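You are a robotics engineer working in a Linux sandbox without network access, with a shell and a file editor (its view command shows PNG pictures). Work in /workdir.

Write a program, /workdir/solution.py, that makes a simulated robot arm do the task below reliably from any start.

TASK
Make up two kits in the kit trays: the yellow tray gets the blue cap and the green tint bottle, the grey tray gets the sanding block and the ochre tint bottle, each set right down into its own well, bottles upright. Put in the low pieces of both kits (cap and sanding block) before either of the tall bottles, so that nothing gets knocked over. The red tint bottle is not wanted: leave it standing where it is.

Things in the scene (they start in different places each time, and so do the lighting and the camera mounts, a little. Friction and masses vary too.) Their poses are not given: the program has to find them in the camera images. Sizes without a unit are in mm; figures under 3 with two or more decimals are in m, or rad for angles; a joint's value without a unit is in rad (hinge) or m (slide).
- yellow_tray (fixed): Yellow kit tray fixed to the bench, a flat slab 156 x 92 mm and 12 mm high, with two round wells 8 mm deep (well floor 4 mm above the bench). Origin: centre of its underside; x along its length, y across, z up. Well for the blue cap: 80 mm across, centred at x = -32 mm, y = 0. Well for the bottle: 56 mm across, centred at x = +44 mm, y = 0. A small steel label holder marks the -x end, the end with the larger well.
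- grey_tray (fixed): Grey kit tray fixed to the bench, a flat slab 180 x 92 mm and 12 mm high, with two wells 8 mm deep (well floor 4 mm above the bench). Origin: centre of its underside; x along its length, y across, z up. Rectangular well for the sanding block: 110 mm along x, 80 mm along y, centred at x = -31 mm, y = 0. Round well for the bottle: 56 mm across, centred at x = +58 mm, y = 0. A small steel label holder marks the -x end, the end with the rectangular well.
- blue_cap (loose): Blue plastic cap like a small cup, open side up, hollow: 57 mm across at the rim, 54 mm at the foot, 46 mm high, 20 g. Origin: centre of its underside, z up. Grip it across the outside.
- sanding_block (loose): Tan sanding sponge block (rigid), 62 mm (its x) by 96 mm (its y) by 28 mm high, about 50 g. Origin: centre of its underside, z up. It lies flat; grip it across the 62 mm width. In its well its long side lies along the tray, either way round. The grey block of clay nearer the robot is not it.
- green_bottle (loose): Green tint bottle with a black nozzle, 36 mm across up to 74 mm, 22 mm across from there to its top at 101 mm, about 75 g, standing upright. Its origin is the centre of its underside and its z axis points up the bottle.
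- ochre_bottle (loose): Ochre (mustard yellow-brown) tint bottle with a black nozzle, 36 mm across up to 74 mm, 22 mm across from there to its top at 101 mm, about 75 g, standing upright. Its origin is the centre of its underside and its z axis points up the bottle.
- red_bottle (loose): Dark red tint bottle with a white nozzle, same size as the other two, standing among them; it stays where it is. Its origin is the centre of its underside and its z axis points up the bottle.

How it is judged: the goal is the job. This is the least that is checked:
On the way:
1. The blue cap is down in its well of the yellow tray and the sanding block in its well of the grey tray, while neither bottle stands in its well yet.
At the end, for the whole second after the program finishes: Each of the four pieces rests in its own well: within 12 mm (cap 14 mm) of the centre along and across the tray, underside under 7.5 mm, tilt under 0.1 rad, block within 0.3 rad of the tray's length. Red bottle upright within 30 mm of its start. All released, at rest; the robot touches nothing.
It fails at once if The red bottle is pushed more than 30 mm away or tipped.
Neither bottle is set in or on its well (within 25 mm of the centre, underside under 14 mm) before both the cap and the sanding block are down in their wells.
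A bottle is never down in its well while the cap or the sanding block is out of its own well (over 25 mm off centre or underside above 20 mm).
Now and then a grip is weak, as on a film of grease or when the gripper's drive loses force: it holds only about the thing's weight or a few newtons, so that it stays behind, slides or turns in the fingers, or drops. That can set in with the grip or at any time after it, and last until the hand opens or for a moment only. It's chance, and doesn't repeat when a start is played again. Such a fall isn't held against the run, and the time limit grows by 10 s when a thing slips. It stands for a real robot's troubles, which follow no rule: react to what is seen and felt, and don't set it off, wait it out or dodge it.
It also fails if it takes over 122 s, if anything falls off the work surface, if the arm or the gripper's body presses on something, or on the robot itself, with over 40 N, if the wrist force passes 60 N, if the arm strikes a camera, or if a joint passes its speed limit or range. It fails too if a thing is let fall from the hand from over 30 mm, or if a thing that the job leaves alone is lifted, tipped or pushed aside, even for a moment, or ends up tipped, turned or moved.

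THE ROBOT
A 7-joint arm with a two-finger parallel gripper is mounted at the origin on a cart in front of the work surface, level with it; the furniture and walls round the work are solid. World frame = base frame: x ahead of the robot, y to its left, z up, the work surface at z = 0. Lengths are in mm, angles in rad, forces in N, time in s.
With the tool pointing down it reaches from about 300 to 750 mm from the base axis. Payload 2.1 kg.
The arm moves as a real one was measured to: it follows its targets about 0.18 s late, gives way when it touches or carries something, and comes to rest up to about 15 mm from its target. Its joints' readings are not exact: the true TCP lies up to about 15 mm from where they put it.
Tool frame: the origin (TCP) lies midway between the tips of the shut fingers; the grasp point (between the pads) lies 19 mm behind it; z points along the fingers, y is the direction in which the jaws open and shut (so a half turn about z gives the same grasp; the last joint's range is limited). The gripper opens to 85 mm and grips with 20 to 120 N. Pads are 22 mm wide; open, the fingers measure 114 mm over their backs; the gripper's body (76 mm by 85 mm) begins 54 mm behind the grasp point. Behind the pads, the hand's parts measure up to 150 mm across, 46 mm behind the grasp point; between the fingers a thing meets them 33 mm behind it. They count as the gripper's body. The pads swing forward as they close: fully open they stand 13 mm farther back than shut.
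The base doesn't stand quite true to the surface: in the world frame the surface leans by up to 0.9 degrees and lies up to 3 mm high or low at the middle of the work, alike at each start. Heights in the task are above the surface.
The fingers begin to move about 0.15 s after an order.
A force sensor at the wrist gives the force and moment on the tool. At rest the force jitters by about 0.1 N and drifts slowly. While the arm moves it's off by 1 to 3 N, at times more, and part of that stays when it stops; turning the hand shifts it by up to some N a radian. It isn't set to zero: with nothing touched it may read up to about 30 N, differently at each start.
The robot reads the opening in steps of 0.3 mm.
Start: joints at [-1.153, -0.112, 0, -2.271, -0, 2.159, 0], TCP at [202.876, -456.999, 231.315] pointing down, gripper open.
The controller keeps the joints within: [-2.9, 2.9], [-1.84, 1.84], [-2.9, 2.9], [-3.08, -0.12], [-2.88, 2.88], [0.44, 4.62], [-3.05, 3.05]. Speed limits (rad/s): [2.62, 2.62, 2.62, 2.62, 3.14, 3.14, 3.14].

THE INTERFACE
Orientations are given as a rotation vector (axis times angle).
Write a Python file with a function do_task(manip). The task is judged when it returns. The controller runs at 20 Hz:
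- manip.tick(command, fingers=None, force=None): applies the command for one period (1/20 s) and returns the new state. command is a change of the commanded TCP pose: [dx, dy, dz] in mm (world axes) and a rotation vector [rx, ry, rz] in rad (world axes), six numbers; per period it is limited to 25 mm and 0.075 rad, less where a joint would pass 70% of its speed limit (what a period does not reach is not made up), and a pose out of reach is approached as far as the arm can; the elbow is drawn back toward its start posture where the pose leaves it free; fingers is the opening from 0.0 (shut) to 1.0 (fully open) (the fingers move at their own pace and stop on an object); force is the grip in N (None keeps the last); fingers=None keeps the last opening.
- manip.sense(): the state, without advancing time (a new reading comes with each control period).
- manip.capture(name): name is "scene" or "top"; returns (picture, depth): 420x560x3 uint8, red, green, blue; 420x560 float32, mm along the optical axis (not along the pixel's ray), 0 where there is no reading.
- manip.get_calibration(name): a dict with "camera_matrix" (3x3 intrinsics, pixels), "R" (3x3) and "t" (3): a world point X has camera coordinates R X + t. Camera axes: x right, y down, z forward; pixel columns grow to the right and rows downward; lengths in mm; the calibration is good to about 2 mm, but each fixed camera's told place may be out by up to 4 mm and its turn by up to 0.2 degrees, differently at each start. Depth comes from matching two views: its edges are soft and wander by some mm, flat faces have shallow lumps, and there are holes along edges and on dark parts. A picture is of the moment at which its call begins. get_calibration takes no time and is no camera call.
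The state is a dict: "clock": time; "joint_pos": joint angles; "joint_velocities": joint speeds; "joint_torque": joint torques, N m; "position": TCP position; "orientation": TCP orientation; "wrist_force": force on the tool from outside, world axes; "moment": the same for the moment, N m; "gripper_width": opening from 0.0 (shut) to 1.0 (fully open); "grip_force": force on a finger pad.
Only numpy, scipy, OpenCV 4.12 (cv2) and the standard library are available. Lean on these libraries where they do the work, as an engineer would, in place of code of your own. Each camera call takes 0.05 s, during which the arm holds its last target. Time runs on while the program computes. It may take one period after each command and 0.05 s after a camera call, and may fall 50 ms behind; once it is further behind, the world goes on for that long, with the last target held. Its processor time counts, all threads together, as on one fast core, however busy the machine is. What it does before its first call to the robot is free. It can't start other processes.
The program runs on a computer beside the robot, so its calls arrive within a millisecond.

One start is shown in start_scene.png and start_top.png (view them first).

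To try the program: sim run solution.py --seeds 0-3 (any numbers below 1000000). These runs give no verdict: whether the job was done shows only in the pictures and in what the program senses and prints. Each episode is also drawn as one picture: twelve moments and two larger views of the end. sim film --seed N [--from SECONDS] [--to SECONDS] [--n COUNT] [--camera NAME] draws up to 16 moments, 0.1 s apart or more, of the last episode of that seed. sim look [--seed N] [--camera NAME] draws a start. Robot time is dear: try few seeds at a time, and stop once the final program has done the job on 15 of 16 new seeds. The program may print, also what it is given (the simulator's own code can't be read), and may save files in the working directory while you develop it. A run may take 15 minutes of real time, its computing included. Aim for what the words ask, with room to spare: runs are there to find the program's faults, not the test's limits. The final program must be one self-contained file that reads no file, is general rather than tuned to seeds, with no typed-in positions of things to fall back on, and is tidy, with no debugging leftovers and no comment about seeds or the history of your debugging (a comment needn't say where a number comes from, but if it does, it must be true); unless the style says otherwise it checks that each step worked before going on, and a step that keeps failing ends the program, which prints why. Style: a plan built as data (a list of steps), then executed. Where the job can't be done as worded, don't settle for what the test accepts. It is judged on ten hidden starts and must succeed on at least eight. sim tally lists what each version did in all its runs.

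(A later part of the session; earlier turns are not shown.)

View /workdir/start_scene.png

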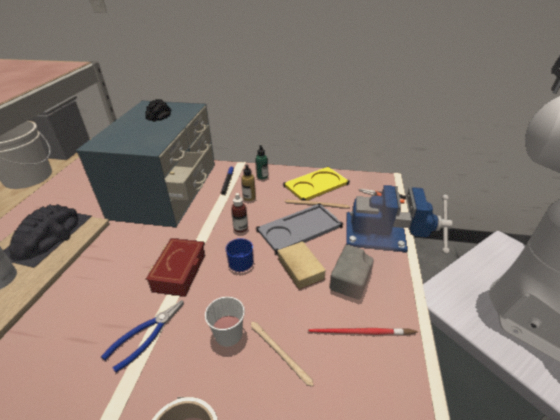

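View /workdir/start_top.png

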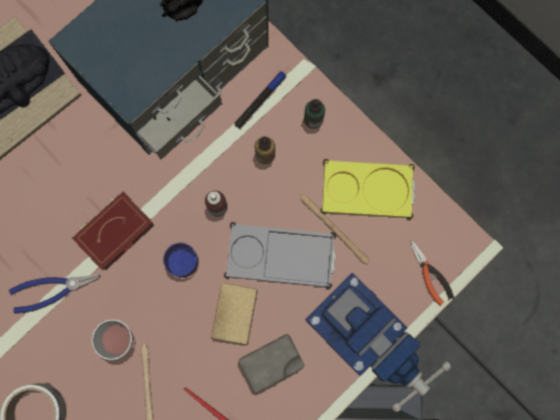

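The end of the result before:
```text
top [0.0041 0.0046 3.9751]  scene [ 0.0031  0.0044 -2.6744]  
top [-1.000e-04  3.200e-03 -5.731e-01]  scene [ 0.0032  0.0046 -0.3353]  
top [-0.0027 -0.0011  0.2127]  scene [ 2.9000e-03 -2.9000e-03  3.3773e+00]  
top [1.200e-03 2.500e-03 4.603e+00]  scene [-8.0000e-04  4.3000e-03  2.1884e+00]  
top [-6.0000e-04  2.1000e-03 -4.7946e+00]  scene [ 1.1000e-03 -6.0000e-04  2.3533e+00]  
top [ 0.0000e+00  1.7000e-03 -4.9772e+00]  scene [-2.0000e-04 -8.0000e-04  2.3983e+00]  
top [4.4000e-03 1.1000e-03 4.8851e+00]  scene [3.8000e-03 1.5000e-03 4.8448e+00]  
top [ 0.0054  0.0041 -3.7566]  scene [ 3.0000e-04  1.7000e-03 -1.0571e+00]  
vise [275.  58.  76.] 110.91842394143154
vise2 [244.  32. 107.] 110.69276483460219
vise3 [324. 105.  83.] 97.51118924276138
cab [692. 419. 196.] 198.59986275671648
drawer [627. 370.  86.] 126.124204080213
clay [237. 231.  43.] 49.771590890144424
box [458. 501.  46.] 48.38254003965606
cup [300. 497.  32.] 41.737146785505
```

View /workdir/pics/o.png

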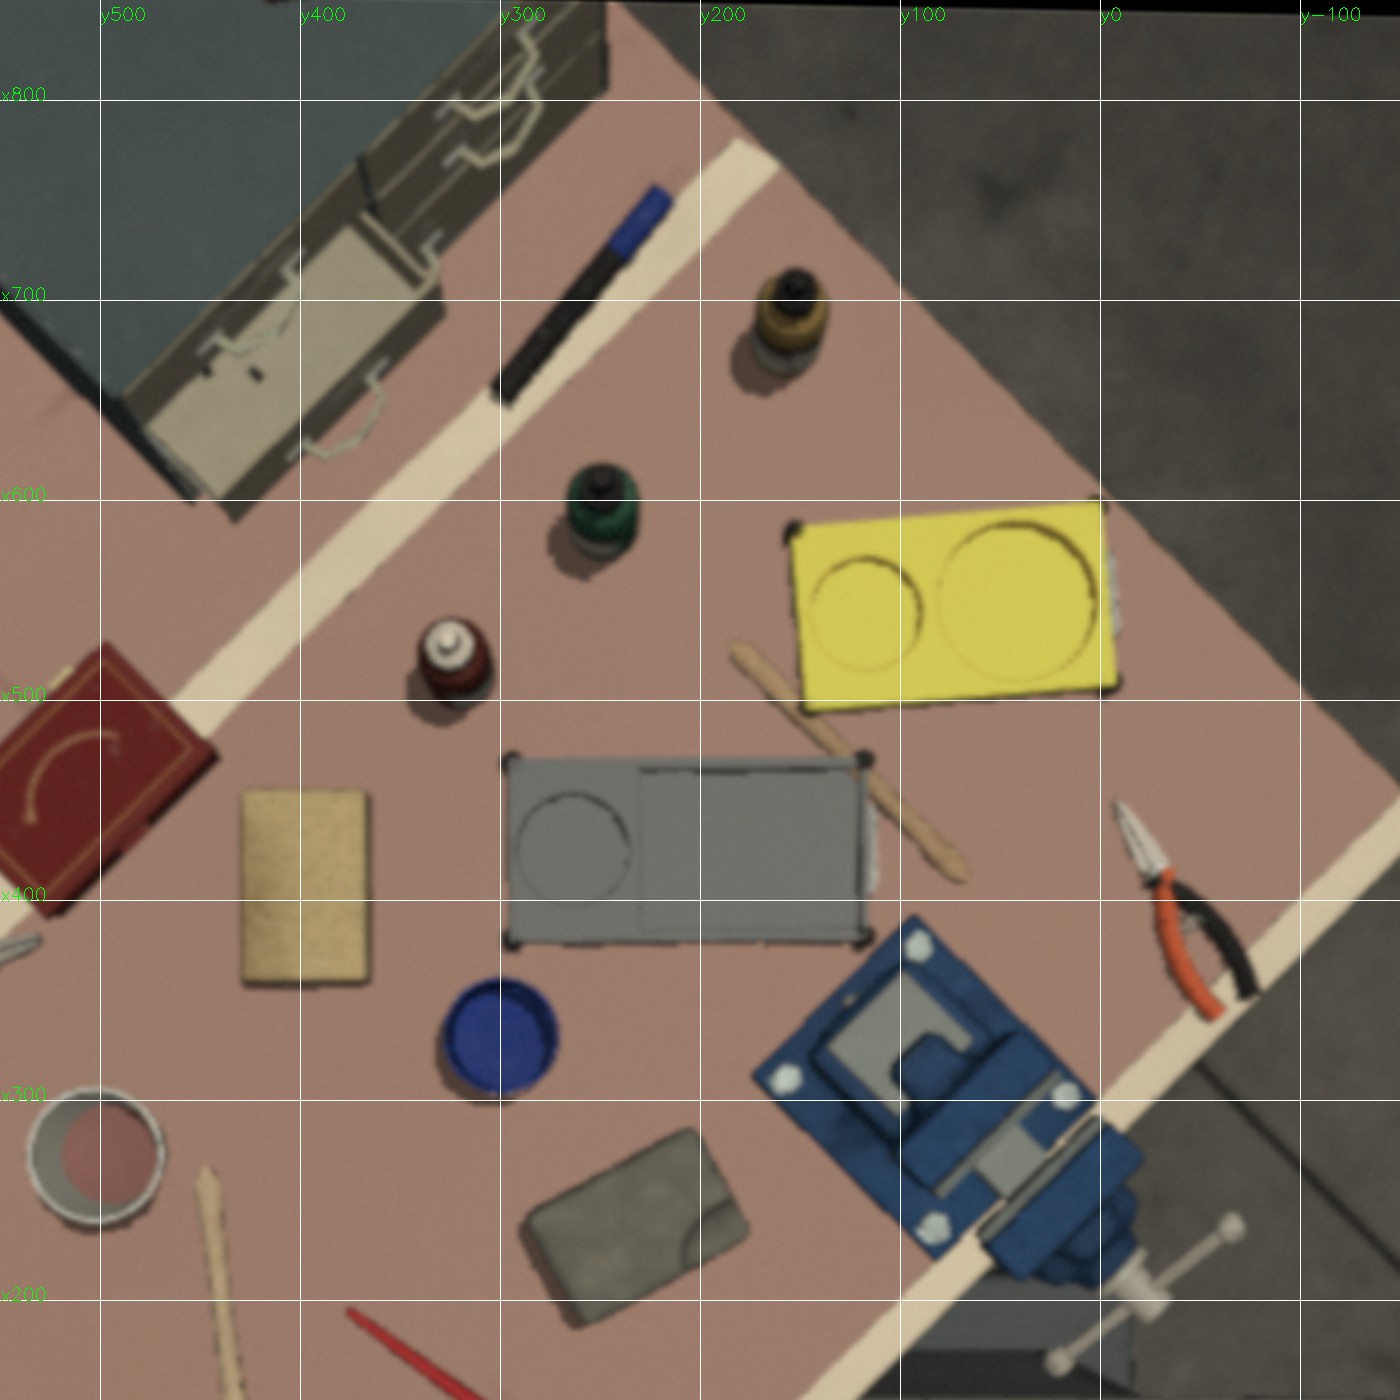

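```bash
cd /workdir; mkdir -p arm; cat > probe.py <<'E'
import numpy as np, pickle, os
from scipy.spatial.transform import Rotation as Ro
def down(yaw): return Ro.from_euler('z',yaw)*Ro.from_euler('x',np.pi)
def do_task(m):
    s=m.sense(); cp=np.array(s['position']); cr=Ro.from_rotvec(s['orientation'])
    log=[];shots=[]
    cal={n:m.get_calibration(n) for n in('top','scene')}
    def shot():
        shots.append(dict(s=m.sense(),cp=cp.copy(),**{n:[m.capture(n) for _ in range(2)] for n in cal}))
    def tick(p,r,f=None):
        nonlocal cp,cr
        s=m.tick(np.r_[p-cp,(r*cr.inv()).as_rotvec()],f); cp,cr=p,r; log.append((cp,cr.as_rotvec(),s)); return s
    def go(p,yaw,f=None,v=300,hold=16):
        p=np.array(p,float);p0,r0=cp,cr;w=(down(yaw)*r0.inv()).as_rotvec()
        n=int(20*max(np.linalg.norm(p-p0)/v*1.5,np.linalg.norm(w)/1.2*1.5,.4))
        for i in range(1,n+1):
            u=i/n;u=u*u*(3-2*u);tick(p0+u*(p-p0),Ro.from_rotvec(w*u)*r0,f)
        for i in range(hold): s=tick(cp,cr)
        if hold: print(p,round(yaw,2),(s['position']-p).round(1),(Ro.from_rotvec(s['orientation'])*cr.inv()).as_rotvec().round(4),s['wrist_force'].round(1),s['joint_pos'].round(2))
    shot()
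    go([450,-150,240],-.4,hold=0)
    for p,yaw,f in [([540,50,160],0,1),([540,50,160],-.7,1),([540,50,160],-.7,0),([540,50,60],-.7,0),([540,50,160],.8,0),([670,150,160],-.7,1),([420,220,160],-.7,1),([420,220,60],-.7,1),([420,220,60],-.7,0),([420,220,160],1.57,1),([400,400,160],0,1),([400,400,160],-.7,0),([330,300,160],-.7,1)]:
        go(p,yaw,f);shot()
    pickle.dump(dict(cal=cal,log=log,shots=shots),open('arm/a%.3f.pkl'%cal['top']['t'][0],'wb'))
E
sim run probe.py --seeds 1-2; ls arm pics
```

```text
seed 1: stopped at 30.10 s: the program stopped with an error, or used up its computing time (30.1 s)
  peaks (forces smoothed over 0.04 s; joint_speed as a share of its limit): {'wrist_N': 2.02, 'joint_speed': 0.45}
  printed:
    Traceback (most recent call last):
      File "/workdir/probe.py", line 24, in do_task
        pickle.dump(dict(cal=cal,log=log,shots=shots),open('arm/a%.3f.pkl'%cal['top']['t'][0],'wb'))
        ~~~~~~~~~~~^^^^^^^^^^^^^^^^^^^^^^^^^^^^^^^^^^^^^^^^^^^^^^^^^^^^^^^^^^^^^^^^^^^^^^^^^^^^^^^^^
    OSError: [Errno 27] File too large
    [540.  50. 160.] 0 [-5.1  0.7 -0.4] [0.0069 0.0034 0.    ] [ 1.3 -7.6 -4.3] [-0.22  0.1   0.31 -2.22 -0.03  2.31  0.11]
    [540.  50. 160.] -0.7 [-4.4 -3.1 -1.5] [-0.0086  0.0037  0.0171] [ 1.2 -8.2 -3.9] [-0.06  0.1   0.15 -2.22 -0.03  2.31  0.8 ]
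    [540.  50. 160.] -0.7 [-4.2 -3.9 -1.6] [-0.0133  0.0034  0.0171] [ 1.3 -8.4 -3.8] [-0.01  0.1   0.1  -2.22 -0.03  2.31  0.8 ]
    [540.  50.  60.] -0.7 [-0.5 -0.8 -4.8] [0.0008 0.0097 0.0149] [ 1.4 -8.2 -3.8] [ 0.03  0.31  0.06 -2.24 -0.03  2.54  0.8 ]
    [540.  50. 160.] 0.8 [ 2.1  0.3 -5.7] [-0.0073 -0.009  -0.0237] [ 1.3 -8.  -4.1] [-0.03  0.12  0.12 -2.21 -0.03  2.33 -0.66]
    [670. 150. 160.] -0.7 [-3.  -3.5  0.1] [-0.0077 -0.0105  0.0177] [ 1.3 -8.2 -3.9] [ 0.24  0.49 -0.03 -1.63  0.    2.13  0.9 ]
    [420. 220. 160.] -0.7 [ 5.7  1.  -2.1] [-0.0082  0.0137  0.0134] [ 1.4 -8.4 -3.7] [ 0.41 -0.05  0.07 -2.41  0.    2.34  1.16]
    [420. 220.  60.] -0.7 [-1.4 -0.9 -5.8] [0.0024 0.0157 0.0084] [ 1.5 -8.3 -3.7] [ 0.43  0.16  0.05 -2.48  0.    2.63  1.17]
    [420. 220.  60.] -0.7 [-1.2 -1.2 -5.8] [0.0009 0.0149 0.0087] [ 1.5 -8.7 -3.7] [ 0.44  0.16  0.04 -2.48  0.    2.63  1.17]
    [420. 220. 160.] 1.57 [ 1.7  2.1 -6.9] [ 0.0024 -0.0056 -0.0287] [ 0.9 -7.3 -3.7] [ 0.45 -0.06  0.04 -2.44  0.    2.39 -1.06]
    [400. 400. 160.] 0 [-2.4 -1.7 -0.4] [0.0185 0.0025 0.0081] [ 1.4 -8.1 -4. ] [ 0.7   0.15  0.08 -2.14  0.    2.31  0.77]
    [400. 400. 160.] -0.7 [-0.9 -3.4 -0.7] [ 0.0105 -0.0045  0.0124] [ 1.8 -8.1 -3.9] [ 0.77  0.15  0.02 -2.14  0.    2.31  1.47]
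    [330. 300. 160.] -0.7 [ 1.3  5.4 -1.1] [-0.0077  0.0144 -0.0258] [ 1.7 -8.2 -3.7] [ 0.76 -0.13 -0.02 -2.5   0.    2.35  1.47]
seed 2: stopped at 30.10 s: the program stopped with an error, or used up its computing time (30.1 s)
  peaks (forces smoothed over 0.04 s; joint_speed as a share of its limit): {'wrist_N': 2.03, 'joint_speed': 0.45}
  printed:
    Traceback (most recent call last):
      File "/workdir/probe.py", line 24, in do_task
        pickle.dump(dict(cal=cal,log=log,shots=shots),open('arm/a%.3f.pkl'%cal['top']['t'][0],'wb'))
        ~~~~~~~~~~~^^^^^^^^^^^^^^^^^^^^^^^^^^^^^^^^^^^^^^^^^^^^^^^^^^^^^^^^^^^^^^^^^^^^^^^^^^^^^^^^^
    OSError: [Errno 27] File too large
    [540.  50. 160.] 0 [-5.1  0.7 -0.4] [0.007  0.0034 0.    ] [ -0.2  -3.3 -12.7] [-0.22  0.1   0.31 -2.22 -0.03  2.31  0.11]
    [540.  50. 160.] -0.7 [-4.4 -3.2 -1.5] [-0.0086  0.0036  0.017 ] [ -0.6  -3.1 -12.7] [-0.06  0.1   0.15 -2.22 -0.03  2.31  0.8 ]
    [540.  50. 160.] -0.7 [-4.2 -4.  -1.6] [-0.0133  0.0034  0.0171] [ -0.6  -3.1 -12.8] [-0.01  0.1   0.1  -2.22 -0.03  2.31  0.8 ]
    [540.  50.  60.] -0.7 [-0.5 -0.7 -4.8] [0.0008 0.0097 0.0148] [ -0.3  -3.4 -13. ] [ 0.03  0.31  0.06 -2.24 -0.03  2.54  0.8 ]
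    [540.  50. 160.] 0.8 [ 2.1  0.3 -5.7] [-0.0073 -0.0089 -0.0238] [ -0.4  -3.2 -13. ] [-0.03  0.12  0.12 -2.21 -0.03  2.33 -0.66]
    [670. 150. 160.] -0.7 [-3.  -3.5  0.1] [-0.0077 -0.0105  0.0176] [ -0.3  -3.1 -13.1] [ 0.24  0.49 -0.03 -1.63  0.    2.13  0.9 ]
    [420. 220. 160.] -0.7 [ 5.7  1.  -2. ] [-0.0082  0.0137  0.0134] [ -0.3  -3.4 -13. ] [ 0.41 -0.05  0.07 -2.41  0.    2.34  1.16]
    [420. 220.  60.] -0.7 [-1.4 -0.9 -5.8] [0.0025 0.0157 0.0083] [ -0.3  -3.1 -12.6] [ 0.43  0.16  0.05 -2.48  0.    2.63  1.17]
    [420. 220.  60.] -0.7 [-1.2 -1.2 -5.8] [0.0009 0.0149 0.0086] [ -0.3  -3.1 -12.9] [ 0.44  0.16  0.04 -2.48  0.    2.63  1.17]
    [420. 220. 160.] 1.57 [ 1.7  2.2 -6.9] [ 0.0025 -0.0056 -0.0288] [ -0.9  -3.1 -12.5] [ 0.45 -0.06  0.04 -2.44  0.    2.39 -1.06]
    [400. 400. 160.] 0 [-2.4 -1.7 -0.4] [0.0186 0.0024 0.0081] [ -0.4  -3.6 -12.9] [ 0.7   0.15  0.08 -2.14  0.    2.31  0.77]
    [400. 400. 160.] -0.7 [-1.  -3.4 -0.7] [ 0.0105 -0.0044  0.0123] [ -0.3  -3.1 -12.9] [ 0.77  0.15  0.02 -2.14  0.    2.31  1.47]
    [330. 300. 160.] -0.7 [ 1.3  5.4 -1.1] [-0.0076  0.0144 -0.0259] [ -0.5  -3.3 -12.9] [ 0.76 -0.13 -0.02 -2.5   0.    2.35  1.47]
seed 1 drawn, picture: /workdir/pics/film_10_1.png
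seed 2 drawn, picture: /workdir/pics/film_10_2.png
2 run
arm:
a231.941.pkl
a244.194.pkl

pics:
all_scene.png
all_top.png
film_10_1.png
film_10_2.png
h.png
o.png
```

```bash
cd /workdir; ls -l arm; rm arm/*; python3 - <<'E'
s=open('probe.py').read()
s=s.replace("""    pickle.dump(dict(cal=cal,log=log,shots=shots),open('arm/a%.3f.pkl'%cal['top']['t'][0],'wb'))""","""    tag='arm/a%.0f'%cal['top']['t'][0]
    pickle.dump(dict(cal=cal,log=log),open(tag+'_log.pkl','wb'))
    for i,x in enumerate(shots): pickle.dump(x,open(tag+'_s%02d.pkl'%i,'wb'))""")
open('probe.py','w').write(s)
E
sim run probe.py --seeds 1-3 | grep -v '^    \['; ls arm
```

View /workdir/pics/film_10_1.png

```text
total 131072
-rw-r--r-- 1 agent agent 67108864 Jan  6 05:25 a231.941.pkl
-rw-r--r-- 1 agent agent 67108864 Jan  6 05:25 a244.194.pkl
seed 1: ran (31.47 s, 0.07 s of it while the program computed)
  peaks (forces smoothed over 0.04 s; joint_speed as a share of its limit): {'wrist_N': 2.02, 'joint_speed': 0.45}
  printed:
seed 2: ran (31.4 s)
  peaks (forces smoothed over 0.04 s; joint_speed as a share of its limit): {'wrist_N': 2.03, 'joint_speed': 0.45}
  printed:
seed 3: ran (31.4 s)
  peaks (forces smoothed over 0.04 s; joint_speed as a share of its limit): {'wrist_N': 2.01, 'joint_speed': 0.45}
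  printed:
seed 1 drawn, picture: /workdir/pics/film_13_1.png
seed 2 drawn, picture: /workdir/pics/film_13_2.png
seed 3 drawn, picture: /workdir/pics/film_13_3.png
3 run
a232_log.pkl
a232_s00.pkl
a232_s01.pkl
a232_s02.pkl
a232_s03.pkl
a232_s04.pkl
a232_s05.pkl
a232_s06.pkl
a232_s07.pkl
a232_s08.pkl
a232_s09.pkl
a232_s10.pkl
a232_s11.pkl
a232_s12.pkl
a232_s13.pkl
a238_log.pkl
a238_s00.pkl
a238_s01.pkl
a238_s02.pkl
a238_s03.pkl
a238_s04.pkl
a238_s05.pkl
a238_s06.pkl
a238_s07.pkl
a238_s08.pkl
a238_s09.pkl
a238_s10.pkl
a238_s11.pkl
a238_s12.pkl
a238_s13.pkl
a244_log.pkl
a244_s00.pkl
a244_s01.pkl
a244_s02.pkl
a244_s03.pkl
a244_s04.pkl
a244_s05.pkl
a244_s06.pkl
a244_s07.pkl
a244_s08.pkl
a244_s09.pkl
a244_s10.pkl
a244_s11.pkl
a244_s12.pkl
a244_s13.pkl
```

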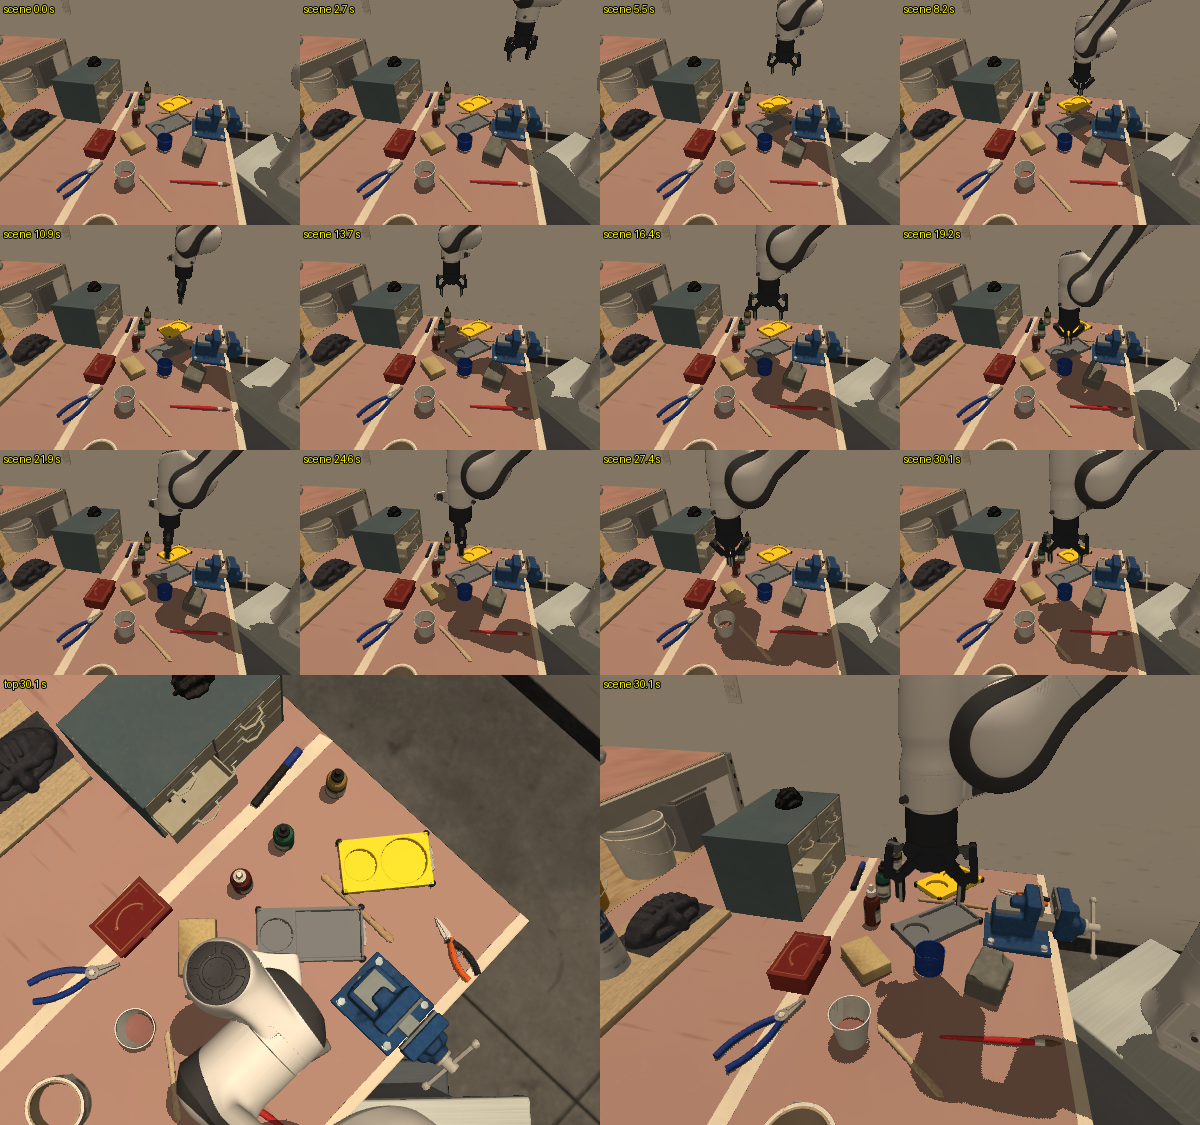

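```bash
cd /workdir; cat > v3.py <<'E'
import numpy as np,pickle,cv2,glob
from scipy.spatial.transform import Rotation as Ro
def proj(P,c):
    q=(np.asarray(P)@c['R'].T+c['t'])@c['camera_matrix'].T;return q[...,:2]/q[...,2:]
def cloud(dep,c):
    K=c['camera_matrix'];v,u=np.mgrid[:420,:560]
    P=np.stack([(u-K[0,2])/K[0,0]*dep,(v-K[1,2])/K[1,1]*dep,dep],-1)
    return (P-c['t'])@c['R']
if __name__=='__main__':
  rows=[]
  for tag in('a232','a244','a238'):
    cal=pickle.load(open(f'arm/{tag}_log.pkl','rb'))['cal'];row=[];row2=[]
    for i in (2,3,5,6,7,12):
        x=pickle.load(open(f'arm/{tag}_s{i:02d}.pkl','rb'));s=x['s'];c=cal['scene'];R=Ro.from_rotvec(s['orientation'])
        im,dep=x['scene'][0];u,v=proj(s['position'],c).astype(int)
        dz=(c['R']@s['position']+c['t'])[2]
        h=cv2.applyColorMap(np.clip((dep-dz+150)*1.1,0,255).astype('u1'),cv2.COLORMAP_TURBO);h[dep==0]=0
        for src,r in((im[:,:,::-1],row),(h,row2)):
            cr=cv2.resize(cv2.getRectSubPix(src.copy(),(101,101),(float(u),float(v-35))),None,fx=3,fy=3,interpolation=cv2.INTER_CUBIC)
            for p in([0,0,0],[0,0,-73],[0,0,-150],[0,42.5,-13],[0,-42.5,-13]):
                q=(proj(s['position']+R.apply(p),c)-[u-50,v-85])*3+1;cv2.circle(cr,tuple(q.round().astype(int)),2,(0,0,255),-1)
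            r.append(cr)
    rows+=[np.hstack(row)]+([np.hstack(row2)] if tag!='a238' else [])
  cv2.imwrite('pics/g.png',np.vstack(rows))
E
python3 v3.py
```

View /workdir/pics/g.png

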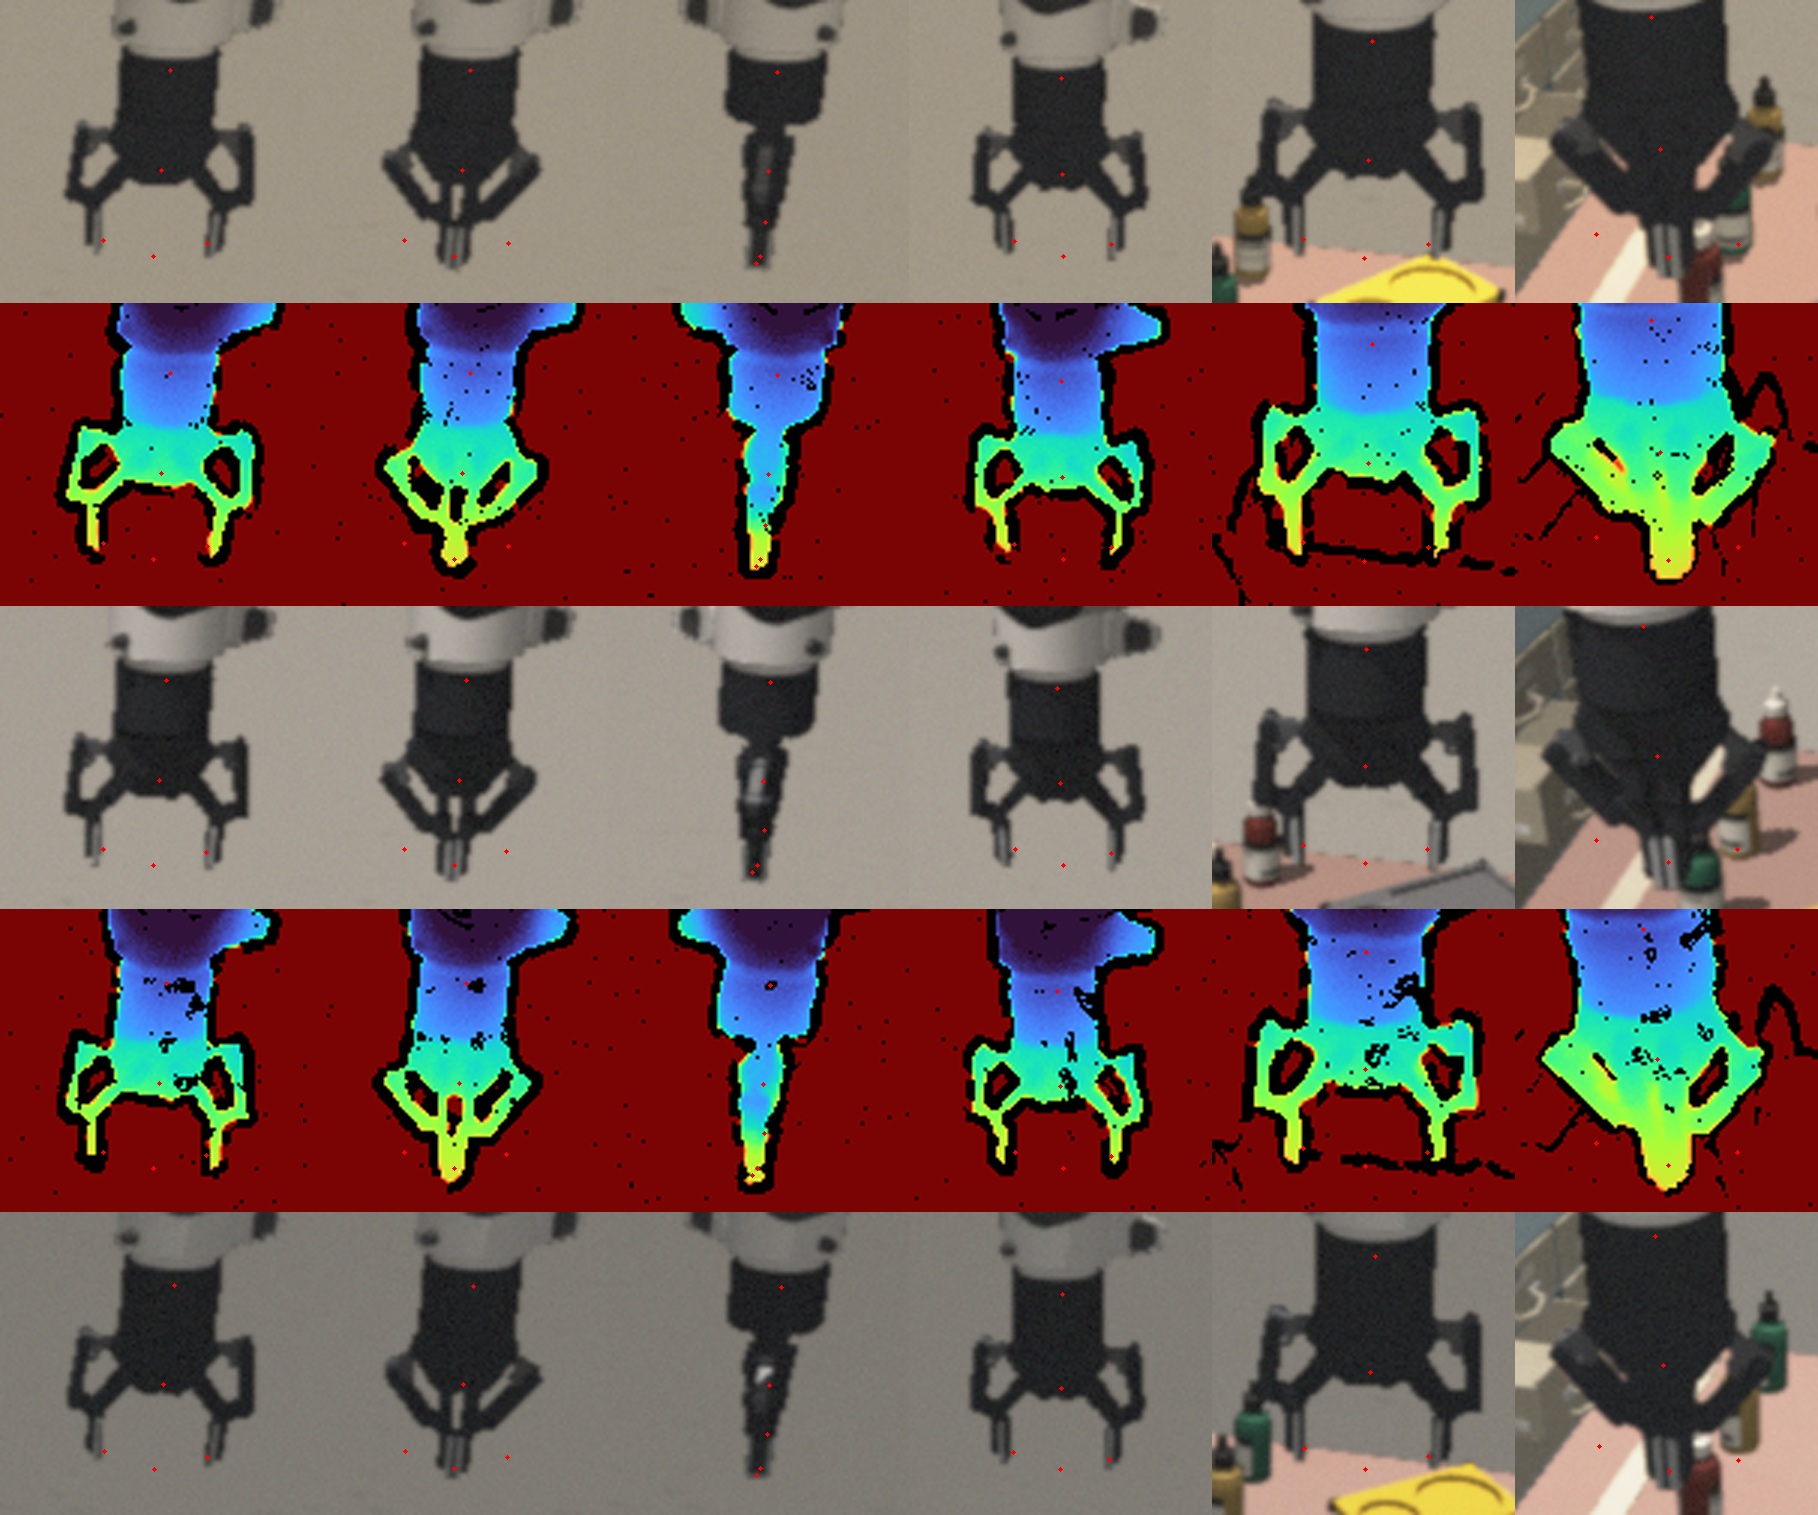

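```bash
cd /workdir; python3 -c "import matplotlib; print(matplotlib.__version__)"; cat > v4.py <<'E'
from v3 import *
from scipy.optimize import least_squares
rows=[]
for tag in('a232','a244','a238'):
    cal=pickle.load(open(f'arm/{tag}_log.pkl','rb'))['cal'];row=[];row2=[];print(tag)
    for i in range(1,14):
        x=pickle.load(open(f'arm/{tag}_s{i:02d}.pkl','rb'));s=x['s'];c=cal['scene'];R=Ro.from_rotvec(s['orientation'])
        a,b=x['scene'][0][1],x['scene'][1][1];dep=np.where((a>0)&(b>0),(a+b)/2,0)
        P=cloud(dep,c)[dep>0];T=R.inv().apply(P-s['position']);T=T[(np.hypot(T[:,0],T[:,1])<90)&(T[:,2]>-260)&(T[:,2]<20)]
        out=[]
        for lo,hi in((-150,-125),(-175,-150),(-215,-195)):
            Q=T[(T[:,2]>lo)&(T[:,2]<hi)&(np.hypot(T[:,0],T[:,1])<60)]
            f=least_squares(lambda p:np.hypot(*(Q[:,:2]-p[:2]).T)-p[2],[0,0,38],loss='soft_l1')
            g=least_squares(lambda p:np.hypot(*(Q[:,:2]-p[:2]).T)-(37.5 if lo>-200 else 44),[0,0],loss='soft_l1')
            out.append(f"{R.apply([*f.x[:2],0])[:2].round(1)} r{f.x[2]:.1f} fix{R.apply([*g.x,0])[:2].round(1)}")
        print(i,s['position'].round(),*out,sep=' | ')
        if i in(2,5,7,10,11,12) and tag!='a238':
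            im=np.full((600,300,3),255,'u1')
            k=1 if i not in (5,10) else 0
            for p in T: cv2.circle(im,(int(150+2*p[1-k]),int(540+2*p[2])),0,(0,0,0))
            cv2.line(im,(150,0),(150,600),(0,0,255))
            for z in range(0,-260,-50): cv2.line(im,(0,540+2*z),(300,540+2*z),(255,150,0))
            im2=np.full((300,300,3),255,'u1')
            for p in T[(T[:,2]>-165)&(T[:,2]<-125)]: cv2.circle(im2,(int(150+2.5*p[0]),int(150+2.5*p[1])),0,(0,0,0))
            cv2.circle(im2,(150,150),int(37.5*2.5),(0,0,255))
            row.append(np.vstack([im,im2]))
    if row: rows.append(np.hstack(row))
cv2.imwrite('pics/g.png',np.vstack(rows))
E
python3 v4.py
```

View /workdir/pics/g.png

```text
a232
1 | [535.  51. 160.] | [-3.5  4.9] r34.9 fix[-1.2  2.9] | [-4.2  5.4] r33.4 fix[-0.9  2. ] | [-5.   6.3] r40.1 fix[-1.5  3.2]
2 | [536.  47. 158.] | [-3.1  4.9] r35.2 fix[-1.2  3.1] | [-3.6  5.4] r33.8 fix[-0.5  2.5] | [0.  0.4] r46.8 fix[-2.6  2.5]
3 | [536.  46. 158.] | [-3.1  4.4] r35.4 fix[-1.4  2.7] | [-3.7  5.5] r33.7 fix[-0.7  2.3] | [-1.5  1.2] r45.3 fix[-2.7  2.2]
4 | [540.  49.  55.] | [-1.5  5.1] r37.2 fix[-1.2  4.9] | [-4.3  4.6] r34.7 fix[-2.   2.5] | [-10.7   2.1] r45.9 fix[-11.2   4.2]
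5 | [542.  50. 154.] | [-4.9  5. ] r34.0 fix[-2.   2.3] | [-3.   4.1] r34.7 fix[-0.8  1.8] | [-1.   0.9] r45.6 fix[-2.   2.4]
6 | [667. 147. 160.] | [-3.6  4.2] r36.9 fix[-3.   3.8] | [-3.9  5.1] r34.4 fix[-1.   3.2] | [ 3.9 -0.3] r50.0 fix[-2.1  3.1]
7 | [426. 221. 158.] | [-4.5  2.8] r35.5 fix[-2.7  1.4] | [-4.8  3.3] r34.2 fix[-1.8  1. ] | [-1.3  0.9] r44.0 fix[-1.3  0.9]
8 | [419. 219.  54.] | [-5.6  3.8] r33.7 fix[-2.2  1.3] | [-4.8  3. ] r34.2 fix[-1.8  0.5] | [-1.3 -1.1] r46.1 fix[-2.3  0.9]
9 | [419. 219.  54.] | [-5.6  4. ] r33.7 fix[-2.2  1.3] | [-5.3  3.8] r33.5 fix[-1.5  0.9] | [-0.9 -3.3] r47.9 fix[-2.5  0.5]
10 | [422. 222. 153.] | [-4.4  3.1] r35.5 fix[-2.5  1.6] | [-3.7  2.7] r35.6 fix[-1.9  1.4] | [11.5 -7.6] r59.2 fix[1.3 5. ]
11 | [398. 398. 160.] | [-3.8  0.8] r36.5 fix[-2.7  0.3] | [-3.8  1. ] r35.4 fix[-1.7 -0. ] | [-2.2  0.2] r44.0 fix[-2.2  0.2]
12 | [399. 397. 159.] | [-4.   0.9] r36.2 fix[-2.6  0.2] | [-3.8  0.6] r35.8 fix[-2.1 -0.2] | [-1.7 -0.5] r44.8 fix[-2.3 -0. ]
13 | [331. 305. 159.] | [-3.4  0.9] r36.4 fix[-2.5  0.1] | [-2.8  1.2] r36.2 fix[-1.5  0.4] | [ 0.3 -0.7] r45.9 fix[-1.5  0.5]
a244
1 | [535.  51. 160.] | [-5.2  7.2] r35.0 fix[-3.2  5.2] | [-7.2  7.2] r32.7 fix[-3.6  3.1] | [-4.8  7.1] r41.7 fix[-3.   5.1]
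2 | [536.  47. 158.] | [-3.5  5.4] r37.5 fix[-3.5  5.4] | [-6.1  5.7] r34.5 fix[-3.6  3.1] | [-0.8  2.8] r46.9 fix[-3.4  5.2]
3 | [536.  46. 158.] | [-5.3  7.4] r35.2 fix[-3.4  5.6] | [-5.3  7. ] r33.6 fix[-1.9  4. ] | [-1.2  1.4] r47.3 fix[-4.2  4. ]
4 | [540.  49.  55.] | [-4.7  4. ] r37.7 fix[-4.9  4.1] | [-4.8  3.4] r35.9 fix[-3.4  2.1] | [-12.4   9. ] r42.9 fix[-11.    7.8]
5 | [542.  50. 154.] | [-2.8  6.1] r37.5 fix[-2.8  6.1] | [-6.1  6.5] r34.0 fix[-3.1  3.9] | [0.1 2.4] r47.8 fix[-2.7  6.2]
6 | [667. 146. 160.] | [-5.9  6.9] r34.9 fix[-3.5  5.2] | [-2.8  5.8] r36.7 fix[-2.   5.4] | [2.6 1. ] r50.2 fix[-4.1  3.7]
7 | [426. 221. 158.] | [-4.9  4.1] r36.6 fix[-4.   3.5] | [-3.3  2.1] r38.0 fix[-3.7  2.4] | [-1.   0.6] r47.2 fix[-3.1  3.3]
8 | [419. 219.  54.] | [-6.9  4.9] r34.9 fix[-4.6  3. ] | [-7.5  4.3] r33.9 fix[-4.2  1.8] | [-8.5  7.8] r37.5 fix[-6.3  1.3]
9 | [419. 219.  54.] | [-6.5  4.4] r36.0 fix[-5.1  3.3] | [-7.1  4.2] r34.0 fix[-4.   1.7] | [-5.4 -0.3] r45.4 fix[-5.8  1.2]
10 | [422. 222. 153.] | [-5.5  4.4] r36.2 fix[-4.3  3.6] | [-4.8  3.9] r36.2 fix[-3.7  3. ] | [ 7.2 -4.6] r56.8 fix[-0.6  6.7]
11 | [398. 398. 160.] | [-6.   2.6] r37.1 fix[-5.5  2.4] | [-5.9  4. ] r35.5 fix[-4.   2.8] | [-5.4  2.6] r43.0 fix[-4.6  1.9]
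12 | [399. 397. 159.] | [-5.3  2.7] r37.5 fix[-5.3  2.6] | [-5.9  3.9] r35.5 fix[-3.9  3. ] | [-4.5  1.5] r44.2 fix[-4.7  1.6]
13 | [331. 305. 159.] | [-4.8  2.7] r37.4 fix[-4.7  2.6] | [-5.6  4. ] r35.1 fix[-3.4  2.4] | [-3.4  1.6] r44.6 fix[-4.  2.]
a238
1 | [535.  51. 160.] | [-3.2  7.3] r35.3 fix[-1.4  5.6] | [-4.5  6.1] r34.7 fix[-2.1  3.5] | [-5.   5.7] r41.1 fix[-2.6  3.2]
2 | [536.  47. 158.] | [-4.4  7.1] r35.0 fix[-2.3  5.2] | [-6.5  7.7] r33.2 fix[-2.9  4. ] | [-0.9  1.2] r46.6 fix[-3.4  3. ]
3 | [536.  46. 158.] | [-4.8  7.3] r34.3 fix[-2.  5.] | [-4.9  6.1] r34.2 fix[-2.   3.7] | [0.3 0.3] r47.7 fix[-3.1  3. ]
4 | [540.  49.  55.] | [-7.1  7.9] r32.3 fix[-2.7  3.9] | [-6.6  7. ] r32.3 fix[-2.2  3.4] | [-9.6  6.2] r42.5 fix[-8.4  4.6]
5 | [542.  50. 154.] | [-3.4  6.9] r35.2 fix[-1.3  5.2] | [-4.3  5.3] r35.0 fix[-2.1  3.5] | [1.1 0.7] r47.9 fix[-1.7  4.3]
6 | [667. 147. 160.] | [-4.2  7.8] r34.7 fix[-1.2  6.4] | [-5.3  8.9] r33.1 fix[-0.8  6.7] | [5.1 1. ] r51.5 fix[-2.8  4.2]
7 | [426. 221. 158.] | [-3.8  4.1] r36.5 fix[-2.8  3.4] | [-4.4  3.8] r35.2 fix[-2.3  2.3] | [-1.6  2.4] r44.6 fix[-2.   2.9]
8 | [419. 219.  54.] | [-3.9  2.6] r36.5 fix[-3.   1.9] | [-3.9  2.6] r36.3 fix[-2.8  1.7] | [-3.4 -0.2] r45.7 fix[-4.1  1.5]
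9 | [419. 219.  54.] | [-3.4  2.9] r36.7 fix[-2.7  2.4] | [-3.8  3. ] r36.3 fix[-2.7  2.2] | [-3.1 -2. ] r47.8 fix[-4.8  1.6]
10 | [422. 222. 153.] | [-3.1  3.2] r37.6 fix[-3.2  3.2] | [-5.7  5.6] r33.8 fix[-2.3  2.9] | [15.2 -9.2] r64.5 fix[1.6 7.8]
11 | [398. 398. 160.] | [-4.1  3.3] r36.7 fix[-3.3  3. ] | [-4.4  3.7] r35.7 fix[-2.4  2.8] | [-5.   3.4] r42.5 fix[-3.7  2.4]
12 | [399. 397. 159.] | [-4.4  3.3] r36.7 fix[-3.5  2.9] | [-4.5  3.1] r35.8 fix[-2.6  2.4] | [-3.6  2.4] r44.0 fix[-3.7  2.5]
13 | [331. 305. 159.] | [-5.   2.7] r36.4 fix[-4.  2.] | [-5.1  2.8] r35.5 fix[-3.3  1.4] | [-0.8  1.1] r45.8 fix[-2.5  2.3]
Traceback (most recent call last):
  File "<string>", line 1, in <module>
    import matplotlib; print(matplotlib.__version__)
    ^^^^^^^^^^^^^^^^^
ModuleNotFoundError: No module named 'matplotlib'
```

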